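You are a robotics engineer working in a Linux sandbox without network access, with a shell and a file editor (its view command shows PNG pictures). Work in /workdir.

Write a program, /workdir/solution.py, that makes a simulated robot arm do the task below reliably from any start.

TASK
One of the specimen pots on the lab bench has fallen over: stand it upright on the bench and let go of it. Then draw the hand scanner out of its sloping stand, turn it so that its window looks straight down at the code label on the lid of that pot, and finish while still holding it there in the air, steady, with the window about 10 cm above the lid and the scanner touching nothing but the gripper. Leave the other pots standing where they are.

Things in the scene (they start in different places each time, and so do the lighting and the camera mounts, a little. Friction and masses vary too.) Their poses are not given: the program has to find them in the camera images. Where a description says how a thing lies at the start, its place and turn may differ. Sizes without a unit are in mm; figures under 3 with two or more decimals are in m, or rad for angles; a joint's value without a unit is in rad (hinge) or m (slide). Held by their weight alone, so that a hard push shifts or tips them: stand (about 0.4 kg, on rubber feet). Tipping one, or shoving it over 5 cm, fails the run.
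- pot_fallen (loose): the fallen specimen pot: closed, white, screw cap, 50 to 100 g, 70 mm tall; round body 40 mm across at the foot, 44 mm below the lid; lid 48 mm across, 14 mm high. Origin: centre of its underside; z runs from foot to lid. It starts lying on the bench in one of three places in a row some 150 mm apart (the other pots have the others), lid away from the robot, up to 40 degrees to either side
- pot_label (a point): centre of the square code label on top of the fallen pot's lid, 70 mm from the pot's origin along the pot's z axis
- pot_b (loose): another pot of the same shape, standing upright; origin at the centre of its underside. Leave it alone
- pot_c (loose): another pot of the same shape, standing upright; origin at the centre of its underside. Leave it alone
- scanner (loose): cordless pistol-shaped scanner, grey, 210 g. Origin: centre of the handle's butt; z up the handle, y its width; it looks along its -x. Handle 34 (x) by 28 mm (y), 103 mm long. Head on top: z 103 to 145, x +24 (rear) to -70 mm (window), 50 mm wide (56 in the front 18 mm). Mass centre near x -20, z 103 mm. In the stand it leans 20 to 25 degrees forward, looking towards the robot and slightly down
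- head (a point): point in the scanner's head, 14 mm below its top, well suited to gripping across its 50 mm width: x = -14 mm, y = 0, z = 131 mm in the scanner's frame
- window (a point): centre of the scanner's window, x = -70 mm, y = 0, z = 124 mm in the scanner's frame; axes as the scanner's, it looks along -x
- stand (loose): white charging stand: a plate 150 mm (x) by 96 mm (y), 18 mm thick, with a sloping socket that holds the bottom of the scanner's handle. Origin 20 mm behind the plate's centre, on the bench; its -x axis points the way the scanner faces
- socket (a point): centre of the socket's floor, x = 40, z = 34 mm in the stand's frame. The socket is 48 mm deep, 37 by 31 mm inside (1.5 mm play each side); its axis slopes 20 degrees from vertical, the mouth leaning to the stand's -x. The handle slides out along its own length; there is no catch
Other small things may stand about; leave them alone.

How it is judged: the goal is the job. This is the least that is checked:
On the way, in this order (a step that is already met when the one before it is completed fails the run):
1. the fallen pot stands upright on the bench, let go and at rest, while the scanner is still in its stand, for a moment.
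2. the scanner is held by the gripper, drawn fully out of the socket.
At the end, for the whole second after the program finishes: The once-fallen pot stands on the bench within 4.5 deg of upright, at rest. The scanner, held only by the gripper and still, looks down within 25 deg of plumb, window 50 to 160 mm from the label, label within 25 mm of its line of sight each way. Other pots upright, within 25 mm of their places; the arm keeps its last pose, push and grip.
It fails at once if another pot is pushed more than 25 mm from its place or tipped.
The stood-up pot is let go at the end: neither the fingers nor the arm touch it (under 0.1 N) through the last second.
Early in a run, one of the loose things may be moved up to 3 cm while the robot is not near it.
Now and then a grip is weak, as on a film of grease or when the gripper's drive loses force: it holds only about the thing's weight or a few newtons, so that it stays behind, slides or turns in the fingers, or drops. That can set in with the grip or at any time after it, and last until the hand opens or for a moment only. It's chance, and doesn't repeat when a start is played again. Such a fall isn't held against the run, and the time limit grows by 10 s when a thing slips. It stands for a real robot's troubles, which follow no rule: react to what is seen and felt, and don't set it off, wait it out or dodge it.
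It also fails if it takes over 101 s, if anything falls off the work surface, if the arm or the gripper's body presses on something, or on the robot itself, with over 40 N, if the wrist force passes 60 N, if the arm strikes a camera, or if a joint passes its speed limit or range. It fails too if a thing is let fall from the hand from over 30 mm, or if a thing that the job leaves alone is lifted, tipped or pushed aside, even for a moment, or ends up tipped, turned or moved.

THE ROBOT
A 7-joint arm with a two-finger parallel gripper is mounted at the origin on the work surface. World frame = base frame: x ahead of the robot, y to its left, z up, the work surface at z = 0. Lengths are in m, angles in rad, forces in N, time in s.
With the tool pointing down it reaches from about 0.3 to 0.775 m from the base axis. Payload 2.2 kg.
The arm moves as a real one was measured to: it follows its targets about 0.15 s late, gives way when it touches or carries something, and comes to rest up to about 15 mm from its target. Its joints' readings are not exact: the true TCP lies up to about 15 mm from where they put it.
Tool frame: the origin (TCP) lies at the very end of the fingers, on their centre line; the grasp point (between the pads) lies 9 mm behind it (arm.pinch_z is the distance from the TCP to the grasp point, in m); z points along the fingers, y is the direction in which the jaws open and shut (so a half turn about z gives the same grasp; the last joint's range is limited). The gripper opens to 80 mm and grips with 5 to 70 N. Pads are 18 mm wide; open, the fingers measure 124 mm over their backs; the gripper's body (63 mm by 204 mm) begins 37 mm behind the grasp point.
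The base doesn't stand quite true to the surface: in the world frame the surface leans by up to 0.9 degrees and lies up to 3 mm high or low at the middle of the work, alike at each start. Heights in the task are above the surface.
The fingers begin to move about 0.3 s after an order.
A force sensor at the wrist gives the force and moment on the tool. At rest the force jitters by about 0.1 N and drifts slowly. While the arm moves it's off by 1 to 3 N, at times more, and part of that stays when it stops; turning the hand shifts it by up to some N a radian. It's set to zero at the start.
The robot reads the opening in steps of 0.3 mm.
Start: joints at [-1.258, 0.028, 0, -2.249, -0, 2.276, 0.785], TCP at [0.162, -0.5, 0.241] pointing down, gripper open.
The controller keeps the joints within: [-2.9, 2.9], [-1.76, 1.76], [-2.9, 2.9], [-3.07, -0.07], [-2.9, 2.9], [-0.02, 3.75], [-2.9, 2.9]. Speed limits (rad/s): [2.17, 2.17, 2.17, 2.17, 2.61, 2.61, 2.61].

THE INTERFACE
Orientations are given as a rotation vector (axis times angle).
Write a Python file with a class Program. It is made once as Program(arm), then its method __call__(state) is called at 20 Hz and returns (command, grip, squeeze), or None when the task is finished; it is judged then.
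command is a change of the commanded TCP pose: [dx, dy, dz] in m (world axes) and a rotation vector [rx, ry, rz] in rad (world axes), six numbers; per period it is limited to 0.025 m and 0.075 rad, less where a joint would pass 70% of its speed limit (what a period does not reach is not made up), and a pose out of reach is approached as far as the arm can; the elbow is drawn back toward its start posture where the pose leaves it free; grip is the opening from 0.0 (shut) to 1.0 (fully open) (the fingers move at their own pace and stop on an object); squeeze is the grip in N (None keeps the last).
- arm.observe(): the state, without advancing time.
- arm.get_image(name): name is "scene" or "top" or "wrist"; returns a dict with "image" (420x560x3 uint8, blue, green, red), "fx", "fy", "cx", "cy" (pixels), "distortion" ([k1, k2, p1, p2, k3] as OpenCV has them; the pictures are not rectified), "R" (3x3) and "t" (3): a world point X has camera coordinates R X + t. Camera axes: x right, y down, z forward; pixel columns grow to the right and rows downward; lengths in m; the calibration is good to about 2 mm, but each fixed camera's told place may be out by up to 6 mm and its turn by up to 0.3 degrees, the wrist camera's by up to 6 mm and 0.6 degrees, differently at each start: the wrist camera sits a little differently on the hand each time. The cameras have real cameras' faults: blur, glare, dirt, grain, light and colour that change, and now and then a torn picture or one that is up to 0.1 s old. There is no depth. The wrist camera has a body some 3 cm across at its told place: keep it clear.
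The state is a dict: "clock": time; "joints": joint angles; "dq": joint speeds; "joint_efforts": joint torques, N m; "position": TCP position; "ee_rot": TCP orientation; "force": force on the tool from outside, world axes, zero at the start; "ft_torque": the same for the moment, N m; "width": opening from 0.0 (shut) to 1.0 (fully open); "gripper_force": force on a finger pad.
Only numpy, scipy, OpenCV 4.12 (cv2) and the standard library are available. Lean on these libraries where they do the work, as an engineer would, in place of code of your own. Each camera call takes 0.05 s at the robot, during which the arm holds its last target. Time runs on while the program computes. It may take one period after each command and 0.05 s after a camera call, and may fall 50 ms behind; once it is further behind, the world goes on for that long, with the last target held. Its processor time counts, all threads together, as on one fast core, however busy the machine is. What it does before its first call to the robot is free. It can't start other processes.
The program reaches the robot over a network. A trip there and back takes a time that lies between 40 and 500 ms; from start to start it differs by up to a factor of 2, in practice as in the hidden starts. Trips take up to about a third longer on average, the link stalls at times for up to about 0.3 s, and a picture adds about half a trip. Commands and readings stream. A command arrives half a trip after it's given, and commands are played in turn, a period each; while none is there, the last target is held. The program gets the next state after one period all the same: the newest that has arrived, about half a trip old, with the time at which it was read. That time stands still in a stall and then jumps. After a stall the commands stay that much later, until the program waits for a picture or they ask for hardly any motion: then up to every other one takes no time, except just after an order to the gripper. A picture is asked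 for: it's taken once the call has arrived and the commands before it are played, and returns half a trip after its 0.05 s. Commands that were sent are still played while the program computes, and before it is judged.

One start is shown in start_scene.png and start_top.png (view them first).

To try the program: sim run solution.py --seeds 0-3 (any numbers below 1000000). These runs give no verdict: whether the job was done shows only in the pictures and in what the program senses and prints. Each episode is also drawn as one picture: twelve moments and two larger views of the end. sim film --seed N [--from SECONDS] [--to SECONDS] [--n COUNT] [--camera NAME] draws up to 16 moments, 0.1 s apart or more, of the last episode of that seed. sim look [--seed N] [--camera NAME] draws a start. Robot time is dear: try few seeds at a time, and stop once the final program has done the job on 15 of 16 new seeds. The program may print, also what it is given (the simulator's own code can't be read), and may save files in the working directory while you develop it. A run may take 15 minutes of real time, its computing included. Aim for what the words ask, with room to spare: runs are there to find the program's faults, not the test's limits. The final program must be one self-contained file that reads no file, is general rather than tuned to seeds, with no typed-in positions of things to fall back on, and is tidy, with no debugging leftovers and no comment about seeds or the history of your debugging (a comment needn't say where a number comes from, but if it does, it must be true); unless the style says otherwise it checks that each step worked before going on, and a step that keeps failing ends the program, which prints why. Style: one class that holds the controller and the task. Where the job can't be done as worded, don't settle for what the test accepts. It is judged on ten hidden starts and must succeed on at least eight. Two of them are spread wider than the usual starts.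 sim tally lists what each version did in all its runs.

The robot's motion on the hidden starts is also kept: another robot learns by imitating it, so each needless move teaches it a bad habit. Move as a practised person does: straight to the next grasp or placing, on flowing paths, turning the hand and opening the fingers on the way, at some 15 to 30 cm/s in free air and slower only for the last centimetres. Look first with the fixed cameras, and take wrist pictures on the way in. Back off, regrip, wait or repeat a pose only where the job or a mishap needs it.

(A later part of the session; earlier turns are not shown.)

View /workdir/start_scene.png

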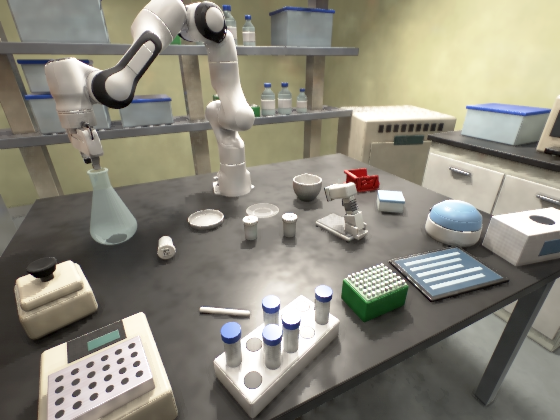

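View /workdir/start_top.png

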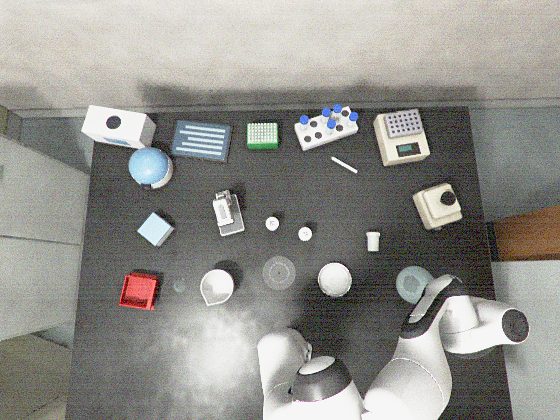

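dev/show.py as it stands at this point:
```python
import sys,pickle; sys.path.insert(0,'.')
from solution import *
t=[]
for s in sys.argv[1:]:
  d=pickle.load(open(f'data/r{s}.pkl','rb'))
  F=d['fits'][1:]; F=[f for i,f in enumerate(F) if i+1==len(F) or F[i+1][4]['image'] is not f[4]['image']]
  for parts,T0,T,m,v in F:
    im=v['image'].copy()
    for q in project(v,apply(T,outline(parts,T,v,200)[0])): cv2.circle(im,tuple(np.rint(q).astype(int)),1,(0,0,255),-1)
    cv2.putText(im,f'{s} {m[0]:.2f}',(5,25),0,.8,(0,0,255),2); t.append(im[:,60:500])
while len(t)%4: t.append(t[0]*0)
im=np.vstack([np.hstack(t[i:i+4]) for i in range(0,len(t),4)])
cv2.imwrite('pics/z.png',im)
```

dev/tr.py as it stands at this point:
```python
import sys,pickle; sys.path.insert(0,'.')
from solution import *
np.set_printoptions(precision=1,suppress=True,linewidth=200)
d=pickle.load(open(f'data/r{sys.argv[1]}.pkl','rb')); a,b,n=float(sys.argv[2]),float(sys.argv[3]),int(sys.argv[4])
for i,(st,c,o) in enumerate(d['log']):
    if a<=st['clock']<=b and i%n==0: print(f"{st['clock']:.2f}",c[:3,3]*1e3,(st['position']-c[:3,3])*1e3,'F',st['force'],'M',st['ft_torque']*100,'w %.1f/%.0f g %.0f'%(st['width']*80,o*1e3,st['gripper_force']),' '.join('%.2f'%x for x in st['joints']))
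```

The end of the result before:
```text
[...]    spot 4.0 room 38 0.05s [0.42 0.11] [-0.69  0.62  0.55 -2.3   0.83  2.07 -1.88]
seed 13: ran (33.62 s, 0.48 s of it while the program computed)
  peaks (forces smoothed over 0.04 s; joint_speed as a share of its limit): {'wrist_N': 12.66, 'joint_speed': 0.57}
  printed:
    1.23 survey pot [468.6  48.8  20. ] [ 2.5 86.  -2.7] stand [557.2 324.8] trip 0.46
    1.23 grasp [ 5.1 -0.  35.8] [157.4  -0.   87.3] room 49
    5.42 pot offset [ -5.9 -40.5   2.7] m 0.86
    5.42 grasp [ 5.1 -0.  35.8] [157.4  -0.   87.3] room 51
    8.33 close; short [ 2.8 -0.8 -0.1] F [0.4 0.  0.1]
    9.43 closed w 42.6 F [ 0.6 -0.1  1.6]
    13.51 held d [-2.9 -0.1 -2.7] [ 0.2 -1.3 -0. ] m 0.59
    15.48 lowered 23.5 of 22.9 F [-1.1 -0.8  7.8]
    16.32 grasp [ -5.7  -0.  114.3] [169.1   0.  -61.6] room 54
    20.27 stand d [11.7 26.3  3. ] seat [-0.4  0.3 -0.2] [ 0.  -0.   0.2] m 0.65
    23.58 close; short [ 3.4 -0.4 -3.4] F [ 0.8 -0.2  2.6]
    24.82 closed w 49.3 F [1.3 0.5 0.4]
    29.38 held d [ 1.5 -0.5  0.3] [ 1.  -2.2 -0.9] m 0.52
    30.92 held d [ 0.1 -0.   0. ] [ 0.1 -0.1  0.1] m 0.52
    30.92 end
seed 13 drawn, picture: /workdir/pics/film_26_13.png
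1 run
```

View /workdir/pics/film_26_13.png

```bash
cd /workdir; python3 dev/show.py 13; python3 dev/tr.py 13 4 31 3
```

View /workdir/pics/z.png

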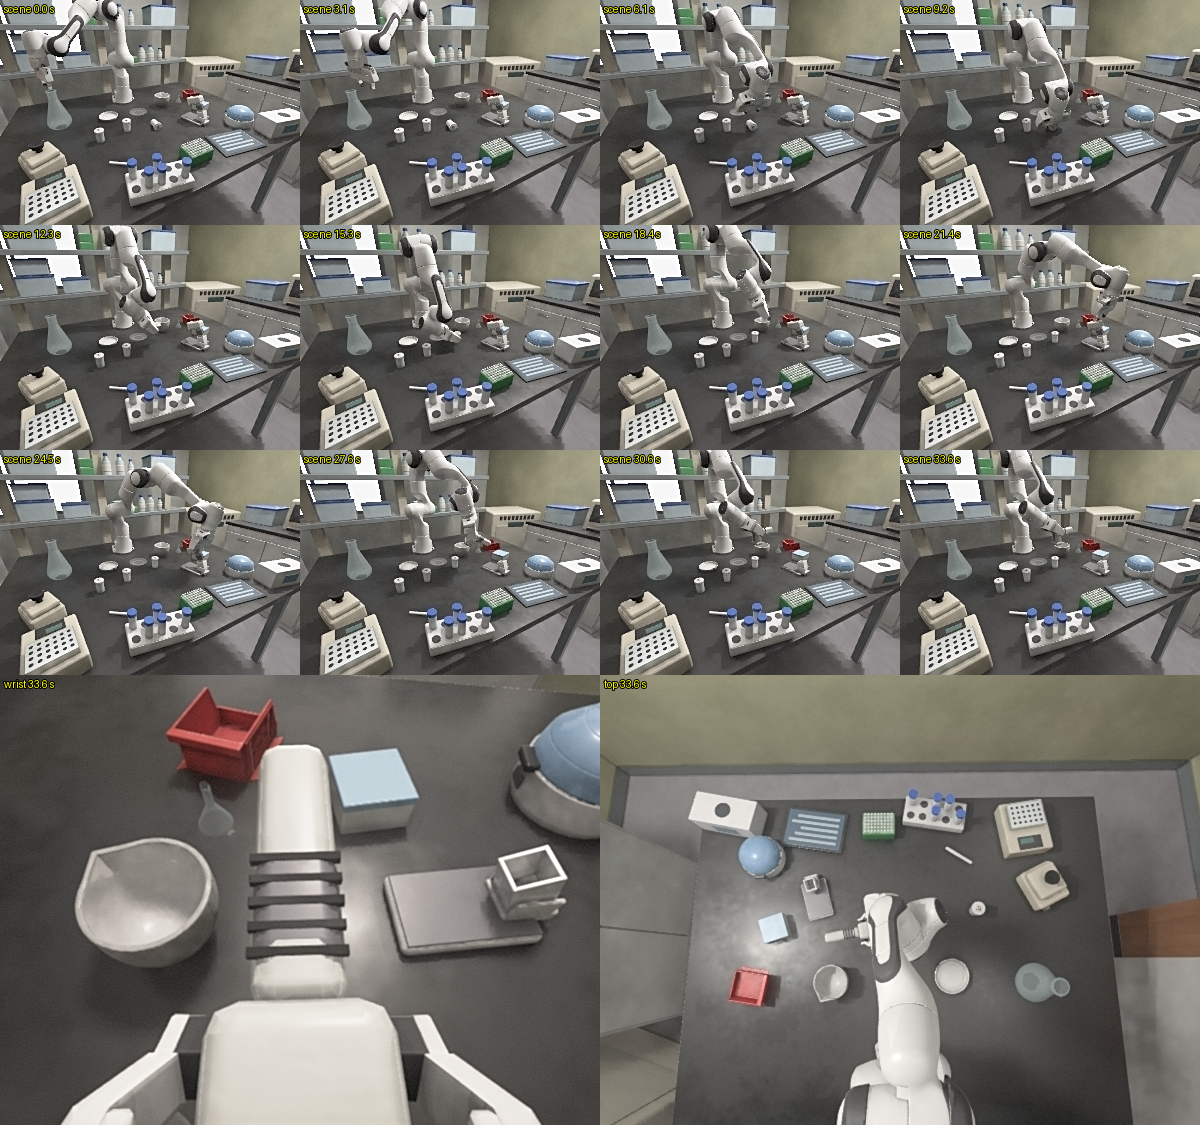

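```text
4.04 [435.4 -80.1 148.2] [ -70.7 -103.7   36.3] F [-0.9 -0.7 -0.3] M [-13.  -36.1  -0.9] w 66.5/66 g 0 -0.79 -0.05 0.34 -2.47 -0.02 2.15 0.88
4.19 [456.7 -47.5 137.2] [ -71.4 -103.6   37.5] F [ 0.2  0.3 -0.4] M [-13.1 -40.5  -1.3] w 66.1/66 g 0 -0.73 -0.00 0.37 -2.44 -0.03 2.14 0.90
4.33 [477.3 -15.9 126.6] [ -73.5 -106.2   39.2] F [0.6 0.5 0.1] M [-11.2 -44.   -0.9] w 66.1/66 g 0 -0.67 0.06 0.38 -2.40 -0.04 2.13 0.91
4.49 [491.4   5.8 119.3] [-64.8 -91.7  34.7] F [ 0.7 -1.1 -0.1] M [ -9.9 -50.7   1.2] w 66.1/66 g 0 -0.60 0.14 0.40 -2.33 -0.05 2.11 0.93
4.63 [495.4  11.9 117.2] [-49.2 -67.1  26.7] F [ 0.8  0.2 -0.4] M [ -8.7 -53.8  -0.6] w 66.1/66 g 0 -0.54 0.21 0.41 -2.26 -0.07 2.08 0.94
4.79 [495.5  12.1 117.2] [-27.7 -33.4  15.5] F [0.2 0.6 0.2] M [  2.  -62.5  -3.3] w 66.1/66 g 0 -0.46 0.31 0.41 -2.17 -0.09 2.05 0.95
4.92 [495.5  12.1 117.2] [-13.  -10.4   6.6] F [ 0.2  0.8 -0.1] M [  0.4 -66.4  -4.4] w 66.1/66 g 0 -0.41 0.37 0.41 -2.10 -0.10 2.02 0.95
5.57 [495.4  11.6 114.3] [ 1.5  1.4 -1. ] F [ 0.5 -0.   0.1] M [ -3.1 -66.2   0.1] w 66.1/66 g 0 -0.33 0.45 0.35 -2.01 -0.11 1.97 0.95
5.73 [494.9   9.   99.2] [ 2.1  3.9 14.1] F [ 0.5 -0.2 -0. ] M [ -4.5 -65.8   0.8] w 66.1/66 g 0 -0.32 0.45 0.35 -2.01 -0.11 1.97 0.95
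5.88 [494.6   5.6  74.1] [ 2.4  6.7 39.1] F [0.5 0.1 0.4] M [ -4.  -65.9   0.3] w 66.1/66 g 0 -0.32 0.45 0.35 -2.01 -0.11 1.97 0.95
6.02 [495.7   4.3  51.3] [ 1.   6.8 61. ] F [0.4 0.2 0.3] M [ -2.4 -65.3  -1.7] w 66.1/66 g 0 -0.31 0.45 0.34 -2.01 -0.11 1.97 0.95
6.15 [497.1   4.1  35.6] [-2.2  5.1 72.5] F [1.4 0.2 1.2] M [ -1.4 -66.3  -1.8] w 66.1/66 g 0 -0.29 0.45 0.31 -2.01 -0.11 1.97 0.95
6.33 [497.8   4.   27.1] [-8.5  2.1 58.7] F [0.1 0.  0.6] M [ -2.8 -67.6  -0.6] w 66.1/66 g 0 -0.26 0.49 0.28 -2.01 -0.11 1.99 0.95
6.48 [498.    4.   24.1] [-10.3   0.8  32.4] F [ 0.6 -0.4 -0.7] M [ -4.5 -71.7  -0.5] w 66.1/66 g 0 -0.24 0.55 0.25 -2.01 -0.11 2.04 0.95
6.62 [498.1   4.   23.8] [-8.4  0.9 15.2] F [ 0.4  0.  -0.9] M [ -4.8 -76.2  -0.2] w 66.1/66 g 0 -0.23 0.59 0.23 -1.99 -0.11 2.06 0.95
6.72 [498.1   4.   23.8] [-6.5  1.   7.2] F [ 0.3 -0.9 -0.6] M [ -4.  -74.9  -3.8] w 66.1/66 g 0 -0.21 0.62 0.22 -1.98 -0.11 2.07 0.95
6.90 [498.1   4.   23.8] [-4.7  0.3  2.1] F [ 0.2 -0.1 -0.2] M [ -2.7 -72.2   0.2] w 66.1/66 g 0 -0.20 0.63 0.20 -1.97 -0.11 2.07 0.94
7.05 [498.1   4.   23.8] [-4.  -0.6  1.6] F [ 0.7 -0.6  0.2] M [ -2.8 -71.5   1.4] w 66.1/66 g 0 -0.18 0.63 0.19 -1.97 -0.11 2.07 0.94
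7.21 [498.3   4.2  23.5] [-3.9 -1.   1.8] F [ 0.6 -0.   0.2] M [ -0.6 -70.3   0.4] w 66.1/66 g 0 -0.18 0.63 0.18 -1.96 -0.11 2.07 0.94
7.38 [502.4   6.7  18.9] [-8.  -4.4  6.1] F [ 0.5 -0.3  0.3] M [ -2.3 -70.4   0.1] w 66.1/66 g 0 -0.17 0.63 0.18 -1.96 -0.11 2.07 0.94
7.53 [502.6   6.9  18.7] [-8.2 -4.5  6.1] F [ 0.6 -0.2  0.4] M [ -0.6 -72.   -1.5] w 66.1/66 g 0 -0.16 0.63 0.17 -1.96 -0.10 2.07 0.93
7.66 [502.6   6.9  18.7] [-8.1 -4.4  5.9] F [ 0.6 -0.2  0.2] M [ -0.6 -70.5   0.3] w 66.1/66 g 0 -0.15 0.63 0.16 -1.96 -0.10 2.07 0.93
7.83 [502.6   6.9  18.7] [-6.4 -3.7  5.4] F [0.4 0.2 0.3] M [ -2.4 -66.2   1.8] w 66.1/66 g 0 -0.14 0.63 0.15 -1.96 -0.09 2.08 0.92
7.97 [502.6   6.9  18.7] [-1.7 -1.8  3.5] F [ 0.6 -0.3  0.2] M [ -2.  -71.3  -2.1] w 66.1/66 g 0 -0.14 0.63 0.15 -1.96 -0.08 2.11 0.91
8.13 [502.2   7.   18.6] [-0.7 -2.   1.8] F [ 0.4 -0.2  0. ] M [ -4.6 -66.5  -0.7] w 66.1/66 g 0 -0.14 0.64 0.14 -1.96 -0.07 2.11 0.90
8.28 [499.9   7.8  18.1] [ 1.7 -2.7  2. ] F [ 0.3 -0.1  0.1] M [ -3.2 -67.   -0.1] w 66.1/66 g 0 -0.13 0.64 0.13 -1.96 -0.06 2.11 0.90
8.43 [499.9   7.8  18.1] [ 1.7 -2.4  1.8] F [0.5 0.  0.1] M [ -3.1 -65.6  -1.7] w 66.1/0 g 0 -0.12 0.64 0.13 -1.96 -0.06 2.12 0.89
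8.57 [499.9   7.8  18.1] [ 1.6 -2.4  1.6] F [ 0.6 -0.   0.1] M [ -4.7 -66.1   0.8] w 66.1/0 g 0 -0.12 0.64 0.12 -1.96 -0.05 2.12 0.89
8.73 [499.9   7.8  18.1] [ 1.5 -1.9  1.1] F [ 0.8 -0.3  0.6] M [ -3.8 -67.5   0.2] w 66.1/0 g 0 -0.11 0.64 0.12 -1.96 -0.05 2.12 0.89
8.88 [499.9   7.8  18.1] [ 0.5 -1.4 -0.2] F [ 0.2 -0.1  0. ] M [ -5.4 -66.1  -0.8] w 66.1/0 g 0 -0.11 0.64 0.11 -1.97 -0.04 2.12 0.88
9.01 [499.9   7.8  18.1] [ 0.4 -1.4 -0.5] F [ 0.5 -0.2  0.1] M [ -3.6 -67.    0.4] w 66.1/0 g 0 -0.11 0.64 0.11 -1.97 -0.04 2.13 0.88
9.16 [499.9   7.8  18.1] [ 0.4 -1.4 -0.6] F [ 0.6 -0.1  0. ] M [ -4.2 -65.6  -1.4] w 55.3/0 g 0 -0.10 0.64 0.10 -1.97 -0.03 2.13 0.88
9.32 [499.9   7.8  18.1] [ 0.4 -1.2 -0.8] F [ 0.5 -0.1 -0. ] M [ -2.8 -66.7  -0.3] w 42.6/0 g 25 -0.10 0.64 0.10 -1.97 -0.03 2.13 0.88
9.47 [499.9   7.8  18.4] [ 0.4 -1.2 -1.2] F [ 0.6 -0.1  2.2] M [ -1.5 -49.9  -0. ] w 42.6/0 g 25 -0.09 0.64 0.10 -1.97 -0.03 2.13 0.88
9.62 [499.9   7.8  26.6] [ 0.4 -1.2 -9.3] F [ 0.7 -0.2  2.4] M [ -2.3 -48.9  -0.2] w 42.6/0 g 25 -0.09 0.64 0.09 -1.97 -0.03 2.13 0.87
9.75 [499.7   8.1  53.3] [  0.7  -1.4 -36.1] F [ 0.7 -0.1  2.4] M [ -2.4 -46.5  -0.5] w 42.6/0 g 25 -0.09 0.64 0.09 -1.97 -0.02 2.13 0.87
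9.88 [497.   11.   81.9] [  3.3  -4.3 -64.7] F [ 0.7 -0.2  2.3] M [ -0.6 -49.6  -1.7] w 42.6/0 g 25 -0.08 0.63 0.09 -1.97 -0.02 2.13 0.87
10.07 [490.2  18.2  95.2] [ 10.2 -11.5 -77.8] F [ 0.2 -0.1  0. ] M [ -3.5 -64.2   0.2] w 42.6/0 g 25 -0.08 0.63 0.08 -1.97 -0.02 2.13 0.87
10.23 [481.7  27.2 101.9] [ 21.6 -20.6 -79.9] F [ 0.3  0.5 -2.6] M [ -7.2 -74.1  -0.8] w 42.6/0 g 25 -0.08 0.63 0.08 -1.97 -0.02 2.13 0.87
10.38 [473.3  36.1 108.3] [ 37.2 -29.4 -63. ] F [ 0.6 -0.9 -1.7] M [ -6.8 -81.1  -1.1] w 42.6/0 g 25 -0.08 0.58 0.08 -1.97 -0.01 2.11 0.86
10.52 [465.3  44.6 114.4] [ 45.8 -35.8 -39.5] F [ 1.7 -1.   1.8] M [-12.3 -76.8  -0.9] w 42.6/0 g 25 -0.08 0.50 0.08 -2.00 0.01 2.09 0.82
10.66 [457.9  52.5 120. ] [ 41.8 -35.4 -25.8] F [-0.2 -0.8  0.8] M [-12.9 -56.1   0.4] w 42.6/0 g 25 -0.08 0.42 0.09 -2.08 0.04 2.11 0.71
10.83 [451.   59.9 125. ] [ 35.  -29.8 -26.6] F [ 0.2  0.2 -1.4] M [-17.7 -46.2  -0.4] w 42.6/0 g 25 -0.11 0.34 0.13 -2.20 0.12 2.23 0.53
10.97 [444.2  67.  127.3] [ 33.4 -29.4 -25.7] F [ 0.1 -0.1 -1. ] M [-33.  -37.5   0.1] w 42.6/0 g 25 -0.14 0.29 0.16 -2.28 0.20 2.32 0.36
11.13 [437.4  73.9 126.1] [ 30.8 -27.1 -16.8] F [ 0.5 -0.7 -1. ] M [-43.8 -26.1   0.5] w 42.6/0 g 25 -0.18 0.23 0.20 -2.37 0.33 2.39 0.12
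11.28 [430.4  80.9 123.6] [ 29.4 -25.9  -7.7] F [ 1.2  0.4 -0.2] M [-55.9 -16.3   1.2] w 42.6/0 g 25 -0.21 0.18 0.23 -2.43 0.47 2.44 -0.10
11.41 [422.9  88.5 120.9] [ 30.1 -27.3  -0.7] F [ 1.  -0.4  0.1] M [-64.3 -10.2   0.7] w 42.6/0 g 25 -0.22 0.15 0.25 -2.47 0.58 2.45 -0.28
11.58 [414.8  96.7 117.9] [ 29.3 -27.6   5.1] F [ 0.6  0.1 -0.8] M [-75.3  -3.    0.7] w 42.6/0 g 25 -0.23 0.12 0.27 -2.51 0.74 2.46 -0.54
11.72 [406.3 105.3 114.8] [ 31.1 -30.8   6.4] F [ 0.4 -0.3 -0.8] M [-83.    2.2   1. ] w 42.6/0 g 25 -0.24 0.12 0.27 -2.53 0.87 2.46 -0.74
11.84 [397.9 113.8 110.3] [ 34.2 -35.5   7.6] F [ 0.7 -0.2 -1.3] M [-95.2   3.5  -0.7] w 42.6/0 g 25 -0.24 0.12 0.27 -2.55 0.96 2.46 -0.91
12.03 [392.4 119.3  95. ] [ 28.6 -31.8  19.9] F [ 0.9 -0.2 -2.3] M [-104.5    7.7    1.6] w 42.6/0 g 25 -0.25 0.12 0.27 -2.58 1.09 2.41 -1.18
12.17 [390.9 120.8  74.6] [ 21.4 -25.5  39.7] F [ 1.4 -0.2 -0.5] M [-113.3    9.7    1.2] w 42.6/0 g 25 -0.26 0.12 0.27 -2.59 1.16 2.36 -1.37
12.33 [390.9 120.8  67.5] [ 10.8 -16.   44.4] F [ 0.4 -0.4 -0.9] M [-126.5   10.5   -2. ] w 42.6/0 g 25 -0.28 0.14 0.27 -2.60 1.22 2.27 -1.59
12.47 [390.9 120.8  67.3] [ 1.2 -9.  39.4] F [ 1.3  0.3 -0.2] M [-128.6    4.1    1.1] w 42.6/0 g 25 -0.30 0.18 0.26 -2.60 1.24 2.20 -1.76
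12.63 [390.9 120.8  67.3] [-6.8 -4.6 24.7] F [-0.2 -0.2 -0.6] M [-134.8    3.4    4.8] w 42.6/0 g 25 -0.31 0.24 0.25 -2.59 1.26 2.17 -1.91
12.78 [390.9 120.8  67.3] [-7.9 -2.1  7.1] F [ 0.6  0.5 -1.8] M [-148.     1.7    1.8] w 42.6/0 g 25 -0.31 0.31 0.25 -2.56 1.27 2.17 -1.99
12.89 [390.9 120.8  67.3] [-6.1 -1.1 -2.5] F [ 0.8 -0.2 -2. ] M [-151.7   -0.6   -0.4] w 42.6/0 g 25 -0.31 0.35 0.25 -2.54 1.27 2.17 -2.01
13.51 [390.9 120.8  63.5] [-2.2 -1.4 -1.3] F [ 0.6 -0.4 -1. ] M [-143.5   -0.6   -1. ] w 42.6/0 g 25 -0.31 0.37 0.25 -2.53 1.27 2.17 -2.02
13.74 [390.9 120.8  59.8] [-2.2 -1.4  2.5] F [ 0.6 -0.4 -1. ] M [-144.2   -0.3   -1.8] w 42.6/0 g 25 -0.31 0.37 0.25 -2.53 1.27 2.17 -2.02
13.90 [390.9 120.8  56. ] [-2.1 -1.4  6.2] F [ 0.7 -0.3 -1.1] M [-144.7    0.9   -0.8] w 42.6/0 g 25 -0.31 0.37 0.25 -2.53 1.27 2.17 -2.02
14.07 [390.9 120.8  52.3] [-2.1 -1.4 10. ] F [ 0.5 -0.4 -0.9] M [-144.2    0.1   -2.2] w 42.6/0 g 25 -0.31 0.37 0.25 -2.53 1.27 2.17 -2.02
14.23 [390.9 120.8  48.5] [-2.9 -1.5 12.6] F [ 0.7 -0.3 -1.1] M [-143.3   -0.5   -1.6] w 42.6/0 g 25 -0.31 0.37 0.25 -2.53 1.27 2.17 -2.02
14.38 [390.9 120.8  44.8] [-4.5 -1.4 13.6] F [ 1.  -0.2 -1.1] M [-143.    -0.5    2.6] w 42.6/0 g 25 -0.32 0.38 0.25 -2.53 1.27 2.17 -2.03
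14.51 [390.9 120.8  41. ] [-5.  -1.4 14.3] F [ 0.6 -0.3 -1.3] M [-144.5    0.3   -0.2] w 42.6/0 g 25 -0.32 0.39 0.25 -2.52 1.27 2.17 -2.04
14.68 [390.9 120.8  37.3] [-4.8 -1.3 14.4] F [ 0.9 -0.2 -1.3] M [-145.9   -0.7   -0.6] w 42.6/0 g 25 -0.32 0.41 0.25 -2.52 1.27 2.17 -2.05
14.81 [390.9 120.8  33.5] [-4.9 -1.2 15.2] F [ 0.5 -0.4 -1. ] M [-145.9   -0.8   -1.3] w 42.6/0 g 25 -0.32 0.42 0.25 -2.51 1.27 2.17 -2.05
14.97 [390.9 120.8  29.8] [-5.  -1.1 15.3] F [ 1.  -0.3 -1.1] M [-145.5   -2.    -0.7] w 42.6/0 g 25 -0.32 0.43 0.25 -2.50 1.27 2.17 -2.06
15.13 [390.9 120.8  26. ] [-5.  -0.9 15.7] F [ 0.7 -0.1 -1. ] M [-145.4   -1.1   -0.6] w 42.6/0 g 25 -0.33 0.45 0.25 -2.50 1.28 2.18 -2.07
15.27 [390.9 120.8  26.6] [-5.  -0.8 11.9] F [-0.2 -2.   4.4] M [-64.2   5.7  11.8] w 42.6/0 g 25 -0.33 0.46 0.26 -2.49 1.28 2.18 -2.07
15.43 [390.9 120.8  43.8] [-4.5  0.  -5.5] F [-1.1 -0.5  7.1] M [-6.9 15.7 30.7] w 42.6/0 g 25 -0.34 0.46 0.26 -2.49 1.28 2.18 -2.08
15.57 [390.9 120.8  43.8] [-4.7  0.2 -5.6] F [-2.  -1.2 10.2] M [42.3 25.8 45.2] w 42.6/74 g 25 -0.34 0.46 0.27 -2.49 1.28 2.18 -2.08
15.70 [390.9 120.8  43.8] [-4.7  0.3 -5.7] F [-2.3 -1.4 11.5] M [61.  27.8 51.2] w 42.6/74 g 25 -0.35 0.46 0.27 -2.49 1.28 2.18 -2.09
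15.86 [390.9 120.8  43.8] [-3.4  0.2 -4.9] F [ 0.7 -0.1 -1.1] M [-148.4   -0.7   -0.9] w 42.6/74 g 25 -0.35 0.46 0.28 -2.49 1.28 2.18 -2.09
16.02 [390.9 120.8  43.8] [-1.9  0.4 -3.7] F [ 0.8 -0.1 -0.9] M [-145.7    0.5   -3.2] w 42.6/74 g 25 -0.36 0.46 0.28 -2.49 1.28 2.18 -2.09
16.15 [390.9 120.8  43.8] [-1.7  0.6 -3.3] F [ 0.9 -0.4 -2.5] M [-168.7   -5.4    0.7] w 44.5/74 g 1 -0.36 0.46 0.28 -2.49 1.28 2.18 -2.09
16.32 [390.9 120.8  43.8] [-1.5  0.7 -3. ] F [ 0.6 -0.4 -1. ] M [-140.8   -1.3   -2.4] w 60.4/74 g 0 -0.36 0.46 0.28 -2.49 1.28 2.18 -2.09
16.44 [391.  119.4  46.3] [-1.4  2.1 -5.4] F [ 0.7 -0.3 -0.7] M [-141.1   -1.7   -1.2] w 71.6/74 g 0 -0.36 0.46 0.29 -2.49 1.28 2.18 -2.09
16.60 [391.2 112.   59.9] [ -1.5   9.6 -18.8] F [ 0.7 -0.3 -0.8] M [-140.3   -1.8   -2.7] w 73.8/74 g 0 -0.36 0.46 0.29 -2.49 1.28 2.18 -2.09
16.75 [391.6  99.5  85.2] [ -1.8  22.1 -43.9] F [ 0.9 -0.4 -0.8] M [-139.7   -1.4   -2.8] w 74.1/74 g 0 -0.37 0.46 0.29 -2.49 1.28 2.18 -2.09
16.93 [391.9  89.2 118.2] [ -1.9  32.3 -76.6] F [ 1.  -0.2 -0.7] M [-141.5   -1.    -1.6] w 74.1/74 g 0 -0.37 0.46 0.29 -2.49 1.28 2.18 -2.09
17.08 [393.3  83.8 154.6] [   0.4   33.7 -109.6] F [ 0.   0.3 -1.3] M [-136.4    3.     4. ] w 74.1/74 g 0 -0.38 0.45 0.29 -2.49 1.28 2.18 -2.09
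17.22 [401.4  87.9 179.3] [  -1.9   20.2 -122.1] F [ 0.2 -0.  -0.8] M [-141.6    4.9    0.2] w 74.1/74 g 0 -0.39 0.41 0.29 -2.49 1.25 2.17 -2.06
17.38 [417.  101.7 189. ] [ -12.5   -7.1 -100.4] F [ 1.5 -0.4 -2. ] M [-138.6    2.5   -3.1] w 74.1/74 g 0 -0.43 0.32 0.29 -2.51 1.20 2.11 -2.00
17.52 [433.5 116.9 194.5] [-26.8 -32.  -67.1] F [-0.1 -1.4 -0.6] M [-135.4    5.4   -2.7] w 74.1/74 g 0 -0.45 0.21 0.27 -2.53 1.16 2.04 -1.93
17.64 [448.3 130.5 199.4] [-39.4 -48.  -42.8] F [-0.1 -0.6  0.5] M [-125.3    4.1    2.5] w 74.1/74 g 0 -0.45 0.12 0.27 -2.55 1.15 2.00 -1.85
17.79 [461.6 142.7 203.8] [-47.9 -53.5 -19.9] F [-0.  -2.2  0.5] M [-119.3   11.7    7.9] w 74.1/74 g 0 -0.42 0.02 0.27 -2.56 1.14 2.00 -1.71
17.98 [473.7 153.8 207.8] [-47.  -41.4 -13.8] F [ 0.2 -0.3 -0.1] M [-116.2   14.1    2.1] w 74.1/80 g 0 -0.34 -0.04 0.31 -2.56 1.14 2.14 -1.47
18.06 [485.  164.2 211.6] [-51.9 -41.9 -15.9] F [ 0.7 -0.4  0.4] M [-109.1   13.6    0.8] w 74.1/80 g 0 -0.31 -0.05 0.33 -2.56 1.14 2.20 -1.37
18.27 [496.1 174.3 215.2] [-43.8 -33.7 -12. ] F [ 1.2 -0.4 -0.5] M [-95.2  14.4  -0.7] w 74.1/80 g 0 -0.23 -0.05 0.36 -2.52 1.06 2.34 -1.06
18.43 [507.4 184.6 219. ] [-44.  -34.   -8.6] F [ 1.   0.3 -0.8] M [-80.8  13.8   0.2] w 74.1/80 g 0 -0.19 -0.05 0.37 -2.49 0.96 2.40 -0.84
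18.52 [519.6 195.7 223.1] [-51.5 -40.4  -9.9] F [ 0.2 -1.2 -1.2] M [-81.3  15.8   1.3] w 74.1/80 g 0 -0.17 -0.05 0.37 -2.48 0.90 2.42 -0.73
18.73 [533.5 208.3 227.7] [-50.8 -39.4  -9.2] F [ 0.1 -0.8 -0. ] M [-65.6  10.6  -0.7] w 79.8/80 g 0 -0.13 -0.02 0.37 -2.42 0.70 2.46 -0.42
18.88 [548.9 222.4 232.9] [-55.5 -43.1 -11.1] F [ 0.9 -0.8 -0.7] M [-56.5   9.3   2.4] w 80.1/80 g 0 -0.10 0.02 0.37 -2.37 0.57 2.46 -0.21
19.02 [564.2 236.3 238.1] [-56.8 -45.6 -12.9] F [ 0.5 -1.2 -0.3] M [-47.5   6.4   0.1] w 80.1/80 g 0 -0.06 0.06 0.37 -2.31 0.42 2.45 0.01
19.18 [576.5 247.5 242.4] [-56.7 -43.9 -13.3] F [-0.6  0.1 -0.2] M [-37.    7.4   1.5] w 80.1/80 g 0 -0.02 0.11 0.34 -2.22 0.28 2.40 0.23
19.32 [582.4 253.  244.4] [-49.5 -36.   -9.3] F [-0.1 -0.4  1.5] M [-25.   -0.9   1.6] w 80.1/80 g 0 0.04 0.17 0.31 -2.11 0.16 2.30 0.45
19.48 [583.3 253.8 244.7] [-36.  -22.9  -3.7] F [ 0.1 -0.8  0.4] M [-13.3  -9.9  -0.2] w 80.1/80 g 0 0.10 0.25 0.28 -1.96 0.06 2.16 0.64
19.62 [583.3 253.8 244.7] [-22.  -10.9  -0.3] F [0.8 0.7 0.4] M [ -1.4 -19.5   1. ] w 80.1/80 g 0 0.16 0.33 0.25 -1.81 0.00 2.02 0.79
20.36 [583.2 253.9 244.6] [ 0.8  1.1 -2. ] F [ 0.5 -0.1 -0.1] M [  9.1 -32.6   0.3] w 80.1/80 g 0 0.26 0.49 0.17 -1.54 -0.04 1.80 0.95
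20.48 [581.4 258.3 240.8] [ 2.6 -3.3  1.7] F [ 0.6 -0.2 -0.1] M [  8.2 -32.3   2. ] w 80.1/80 g 0 0.26 0.49 0.17 -1.54 -0.04 1.80 0.95
20.66 [575.2 273.1 228.1] [  8.9 -18.3  14.4] F [ 0.6 -0.1 -0.2] M [  9.6 -32.4   0.7] w 80.1/80 g 0 0.26 0.49 0.17 -1.54 -0.04 1.80 0.95
20.82 [566.4 293.6 209.9] [ 17.8 -39.1  32.5] F [ 0.5 -0.4 -0.1] M [  6.5 -33.3   1.5] w 80.1/80 g 0 0.26 0.49 0.17 -1.54 -0.04 1.80 0.95
20.97 [558.4 308.3 190.3] [ 24.6 -51.4  51. ] F [ 1.1 -0.7  0.5] M [  2.  -35.7   3.2] w 80.1/80 g 0 0.27 0.50 0.16 -1.54 -0.04 1.80 0.95
21.11 [552.6 311.5 170.5] [ 24.  -43.4  63.2] F [ 1.2 -1.3  1.4] M [  3.3 -38.7   3.6] w 80.1/80 g 0 0.29 0.51 0.16 -1.54 -0.04 1.80 0.98
21.27 [549.  310.4 155.6] [ 13.6 -20.1  59.2] F [ 1.7  0.3 -0.9] M [ 12.2 -33.1   0.8] w 80.1/80 g 0 0.34 0.54 0.16 -1.54 -0.04 1.80 1.03
21.41 [547.1 309.6 147.6] [ 6.2 -1.6 47.6] F [-0.8  0.4  0. ] M [ 24.6 -32.1  -2.9] w 80.1/80 g 0 0.37 0.57 0.15 -1.54 -0.04 1.82 1.06
21.51 [546.4 309.4 144.9] [ 4.1  4.5 37. ] F [ 0.2  0.2 -0.6] M [ 26.3 -38.4  -4. ] w 80.1/80 g 0 0.39 0.59 0.14 -1.54 -0.04 1.84 1.08
21.51 [546.3 309.4 144.6] [ 4.2  4.5 37.2] F [ 0.2  0.2 -0.6] M [ 26.3 -38.4  -4. ] w 80.1/80 g 0 0.39 0.59 0.14 -1.54 -0.04 1.84 1.08
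21.85 [546.3 309.4 144.6] [ 0.9 -0.2  4.2] F [ 0.5 -0.5 -1. ] M [ 16.4 -42.8   1.7] w 80.1/80 g 0 0.40 0.62 0.13 -1.59 -0.04 1.90 1.08
22.03 [546.3 309.4 144.6] [0.7 0.9 3.6] F [0.7 0.  0.3] M [ 18.4 -38.4   0.6] w 80.1/80 g 0 0.40 0.62 0.12 -1.59 -0.04 1.91 1.08
22.18 [546.3 309.6 142.1] [0.4 0.  4.6] F [ 0.9 -0.2 -0.2] M [ 19.  -38.9   0.8] w 80.1/80 g 0 0.41 0.62 0.12 -1.59 -0.04 1.91 1.08
22.31 [546.3 310.  137.5] [ 0.1 -1.1  7.5] F [ 0.5 -0.2 -0. ] M [ 18.7 -40.1   0.3] w 80.1/80 g 0 0.41 0.62 0.12 -1.59 -0.04 1.92 1.08
22.48 [546.3 310.  137.5] [ 0.3 -1.2  7.2] F [0.6 0.  0.3] M [ 16.9 -38.4   0.1] w 80.1/80 g 0 0.42 0.62 0.11 -1.60 -0.04 1.92 1.08
22.62 [546.3 310.  137.5] [ 0.4 -1.5  7.1] F [ 0.3 -0.1  0.1] M [ 18.3 -39.    0.8] w 80.1/80 g 0 0.42 0.62 0.10 -1.60 -0.04 1.92 1.08
22.78 [546.3 310.  137.5] [ 1.2 -1.3  6.5] F [0.8 0.2 0.4] M [ 17.4 -34.2   0.3] w 80.1/80 g 0 0.43 0.62 0.10 -1.60 -0.04 1.92 1.08
22.90 [546.3 310.  137.5] [3.1 0.2 1.2] F [ 0.9 -0.2  0.3] M [ 20.9 -39.6  -1. ] w 80.1/80 g 0 0.43 0.62 0.10 -1.61 -0.04 1.96 1.08
23.07 [546.3 310.  137.5] [3.8 0.3 0.2] F [0.9 0.1 2.5] M [  8.8 -30.6   1.6] w 80.1/80 g 0 0.43 0.61 0.09 -1.63 -0.04 1.98 1.08
23.07 [546.3 310.  137.5] [3.8 0.3 0.2] F [0.9 0.1 2.5] M [  8.8 -30.6   1.6] w 80.1/80 g 0 0.43 0.61 0.09 -1.63 -0.04 1.98 1.08
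23.38 [544.6 310.2 139.2] [ 5.7  0.2 -1.5] F [ 0.9 -0.   2.5] M [  9.2 -30.6   1.5] w 80.1/80 g 0 0.44 0.61 0.09 -1.63 -0.03 1.99 1.08
23.53 [542.9 310.4 140.9] [ 7.4  0.  -3.2] F [ 0.9 -0.2  2.5] M [  8.7 -32.5   0.2] w 80.1/80 g 0 0.44 0.61 0.08 -1.63 -0.03 1.99 1.08
23.68 [542.9 310.4 140.9] [ 7.4 -0.  -3.2] F [ 0.9 -0.1  2.5] M [ 11.4 -30.7   1.6] w 80.1/0 g 0 0.44 0.61 0.08 -1.63 -0.03 1.99 1.08
23.71 [542.9 310.4 140.9] [ 7.4 -0.  -3.2] F [ 1.  -0.2  2.6] M [  9.7 -32.4   2.3] w 80.1/0 g 0 0.44 0.61 0.08 -1.63 -0.03 1.99 1.08
23.98 [542.9 310.4 140.9] [ 7.1  0.3 -3.1] F [ 1.1 -0.4  1.4] M [  7.6 -37.1   4.7] w 80.1/0 g 0 0.45 0.61 0.07 -1.63 -0.02 1.99 1.08
24.12 [542.9 310.4 140.9] [ 5.   0.8 -3. ] F [ 2.  -0.  -0.1] M [ 16.4 -59.3   6. ] w 80.1/0 g 0 0.45 0.61 0.07 -1.64 -0.01 1.99 1.08
24.28 [542.9 310.4 140.9] [ 4.6  0.9 -2.3] F [ 1.7  0.3 -0. ] M [ 19.5 -55.7   2.7] w 80.1/0 g 0 0.45 0.60 0.07 -1.64 -0.01 1.99 1.08
24.43 [542.9 310.4 140.9] [ 4.6  0.8 -2.3] F [1.7 0.1 0.2] M [ 20.  -52.9   5. ] w 76.0/0 g 0 0.45 0.60 0.07 -1.64 -0.01 1.99 1.08
24.57 [542.9 310.4 140.9] [ 4.6  0.9 -2.3] F [1.8 0.2 0.3] M [ 19.3 -53.7   3.1] w 62.0/0 g 0 0.45 0.60 0.07 -1.64 -0.01 1.99 1.08
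24.68 [542.9 310.4 140.9] [ 4.6  1.1 -2.2] F [0.7 1.6 2. ] M [ 62.  -23.5  -5. ] w 51.2/0 g 2 0.45 0.60 0.07 -1.64 -0.01 1.99 1.08
24.88 [542.8 310.4 140.9] [ 4.3  1.5 -2.2] F [1.4 0.5 0.4] M [ 31.5 -47.7   2.4] w 49.3/0 g 60 0.45 0.60 0.07 -1.64 -0.00 1.99 1.08
24.98 [541.9 310.2 143.2] [ 5.3  1.7 -4.4] F [1.3 0.6 0.4] M [ 30.2 -48.    3.4] w 49.3/0 g 60 0.45 0.60 0.07 -1.64 -0.00 1.99 1.08
25.17 [538.7 309.6 150.7] [  8.5   2.3 -11.9] F [1.3 0.5 0.4] M [ 30.2 -45.6   2.3] w 49.3/0 g 60 0.45 0.60 0.07 -1.64 -0.00 1.99 1.08
25.32 [534.1 308.8 161.4] [ 13.1   3.1 -22.6] F [1.3 0.4 0.4] M [ 30.1 -48.3   1.2] w 49.3/0 g 60 0.45 0.60 0.07 -1.64 -0.00 1.99 1.08
25.46 [529.3 307.9 172.4] [ 17.8   4.  -33.6] F [1.3 0.4 0.4] M [ 30.4 -46.2   1.4] w 49.3/0 g 60 0.45 0.60 0.06 -1.64 0.00 1.99 1.08
25.62 [524.  307.  184.7] [ 23.1   4.9 -45.8] F [ 2.   0.6 -1.4] M [ 33.8 -68.2   2.2] w 49.3/0 g 60 0.45 0.60 0.06 -1.64 0.00 1.99 1.08
25.73 [516.8 305.3 200.9] [ 29.7   6.4 -61.8] F [ 1.7  0.1 -3.8] M [ 25.2 -68.    1.2] w 49.3/0 g 60 0.46 0.60 0.06 -1.65 0.00 1.99 1.08
25.93 [507.3 298.8 214.9] [ 35.9  12.9 -68.9] F [-0.6 -0.6 -3.8] M [  7.8 -19.9  -0.1] w 49.3/0 g 60 0.46 0.58 0.06 -1.66 0.00 1.99 1.08
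26.04 [496.6 284.7 220.1] [ 43.7  27.1 -64.9] F [-0.3 -0.9 -3.9] M [  1.  -21.9   1.1] w 49.3/0 g 60 0.46 0.55 0.06 -1.68 0.01 1.99 1.08
26.23 [485.6 268.  221.5] [ 48.9  42.6 -50.3] F [ 0.4 -0.9 -4. ] M [ -0.5 -26.5   1.8] w 49.3/0 g 60 0.46 0.51 0.06 -1.71 0.01 1.99 1.08
26.37 [475.3 252.3 222.7] [ 54.6  57.  -39.2] F [ 0.4 -0.3 -2.5] M [ 14.8 -46.1   2.3] w 49.3/0 g 60 0.46 0.48 0.06 -1.72 0.01 1.97 1.08
26.52 [466.  238.1 223.8] [ 57.9  69.9 -21.6] F [ 1.9  1.1 -1.5] M [ 25.5 -50.1  -1.6] w 49.3/0 g 60 0.47 0.43 0.06 -1.75 0.01 1.97 1.07
26.66 [457.4 225.  224.8] [ 55.3  74.9 -11. ] F [ 0.9  1.1 -1.5] M [ 15.7 -33.2  -2.2] w 49.3/0 g 60 0.46 0.37 0.06 -1.82 0.03 1.98 1.00
26.82 [449.2 212.5 225.8] [51.9 68.8 -9.6] F [ 1.2  0.5 -2.5] M [  0.7 -33.6  -0.2] w 49.3/0 g 60 0.43 0.27 0.06 -1.96 0.08 2.09 0.83
26.89 [441.  200.  226.8] [ 55.4  72.  -11.3] F [ 1.   0.  -1.9] M [ -9.4 -31.4   0.8] w 49.3/0 g 60 0.42 0.23 0.06 -2.02 0.10 2.14 0.74
27.12 [432.4 187.  227.9] [ 45.7  59.  -11.5] F [ 0.3 -0.5 -1.8] M [-35.5 -17.2   0.6] w 49.3/0 g 60 0.37 0.11 0.06 -2.21 0.24 2.29 0.42
27.26 [423.3 173.2 229. ] [ 43.9  60.6 -11. ] F [ 0.4 -0.6 -1.7] M [-43.2 -10.3   1.4] w 49.3/0 g 60 0.35 0.05 0.06 -2.30 0.34 2.35 0.21
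27.40 [413.4 158.2 230.2] [ 44.7  63.1 -11.4] F [ 0.1  0.7 -1.5] M [-58.5  -8.4   1.9] w 49.3/0 g 60 0.33 0.00 0.04 -2.37 0.45 2.39 0.01
27.57 [402.8 142.  231.5] [ 46.   64.5 -12.1] F [ 0.2 -1.1 -1.7] M [-71.8  -3.9   1. ] w 49.3/0 g 60 0.33 -0.04 0.01 -2.43 0.57 2.40 -0.24
27.73 [392.8 126.8 232.7] [ 48.8  65.3 -13. ] F [ 0.2 -0.1 -2. ] M [-84.1  -3.1   1.4] w 49.3/0 g 60 0.33 -0.08 -0.03 -2.48 0.68 2.40 -0.47
27.88 [387.4 118.6 233.4] [ 46.7  57.7 -14.7] F [ 1.  -0.  -1.5] M [-96.7  -3.9  -0.8] w 49.3/0 g 60 0.32 -0.11 -0.07 -2.52 0.77 2.38 -0.69
27.99 [386.5 117.1 233.5] [ 40.4  48.1 -14.8] F [ 0.1 -0.2 -1.6] M [-107.2   -2.3   -0.4] w 49.3/0 g 60 0.32 -0.12 -0.11 -2.54 0.81 2.34 -0.85
28.17 [386.5 117.1 233.5] [ 27.6  28.7 -13.1] F [ 0.3 -0.9 -3. ] M [-121.6   -9.9   -4.2] w 49.3/0 g 60 0.30 -0.14 -0.17 -2.56 0.87 2.24 -1.10
28.32 [386.5 117.1 233.5] [ 15.  11. -11.] F [ 0.7 -1.1 -2.4] M [-138.5  -14.5    1.8] w 49.3/0 g 60 0.27 -0.15 -0.24 -2.57 0.88 2.12 -1.31
28.48 [386.5 117.1 233.5] [ 5.3 -1.5 -7.2] F [ 0.4 -0.8 -2.7] M [-149.2  -19.     4.1] w 49.3/0 g 60 0.25 -0.15 -0.27 -2.57 0.88 2.03 -1.46
28.60 [386.5 117.1 233.5] [ 1.3 -4.5 -5.3] F [ 0.5 -0.8 -2.1] M [-150.4  -23.7    3.7] w 49.3/0 g 60 0.23 -0.15 -0.28 -2.57 0.88 1.99 -1.52
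29.43 [386.5 117.2 233.5] [-0.5 -2.8 -4.8] F [ 0.9 -0.3 -2.4] M [-147.   -25.3   -0.3] w 49.3/0 g 60 0.21 -0.15 -0.26 -2.57 0.88 1.99 -1.55
29.56 [386.9 118.  235.6] [-0.9 -3.6 -6.8] F [ 0.8 -0.5 -2.5] M [-148.   -26.1   -1.2] w 49.3/0 g 60 0.21 -0.15 -0.26 -2.57 0.88 1.99 -1.55
29.72 [387.6 119.5 239.5] [ -1.7  -5.1 -10.8] F [ 0.8 -0.4 -2.4] M [-147.6  -26.3    0.1] w 49.3/0 g 60 0.21 -0.15 -0.26 -2.57 0.88 1.99 -1.55
29.86 [387.9 120.1 241.1] [ -1.9  -5.6 -12.1] F [ 0.8 -0.3 -2.4] M [-149.   -25.6    0.1] w 49.3/0 g 60 0.21 -0.15 -0.26 -2.57 0.88 1.98 -1.55
30.02 [387.9 120.1 241.1] [ -1.4  -4.7 -10.6] F [ 0.5 -0.  -2. ] M [-150.   -24.3   -2. ] w 49.3/0 g 60 0.20 -0.15 -0.25 -2.57 0.90 1.98 -1.56
30.13 [387.9 120.1 241.1] [-0.7 -3.9 -8.6] F [ 0.7 -0.5 -2.7] M [-150.1  -22.6   -2.2] w 49.3/0 g 60 0.20 -0.15 -0.25 -2.57 0.91 1.97 -1.57
30.31 [387.9 120.1 241.1] [ 0.3 -3.3 -5.8] F [ 0.6 -0.6 -2.3] M [-154.6  -20.9   -1.1] w 49.3/0 g 60 0.19 -0.15 -0.25 -2.57 0.93 1.96 -1.58
30.48 [387.9 120.1 241.1] [ 0.5 -3.  -5.2] F [ 0.7 -0.4 -2.4] M [-155.7  -19.1   -0.7] w 49.3/0 g 60 0.18 -0.15 -0.25 -2.57 0.94 1.95 -1.59
```

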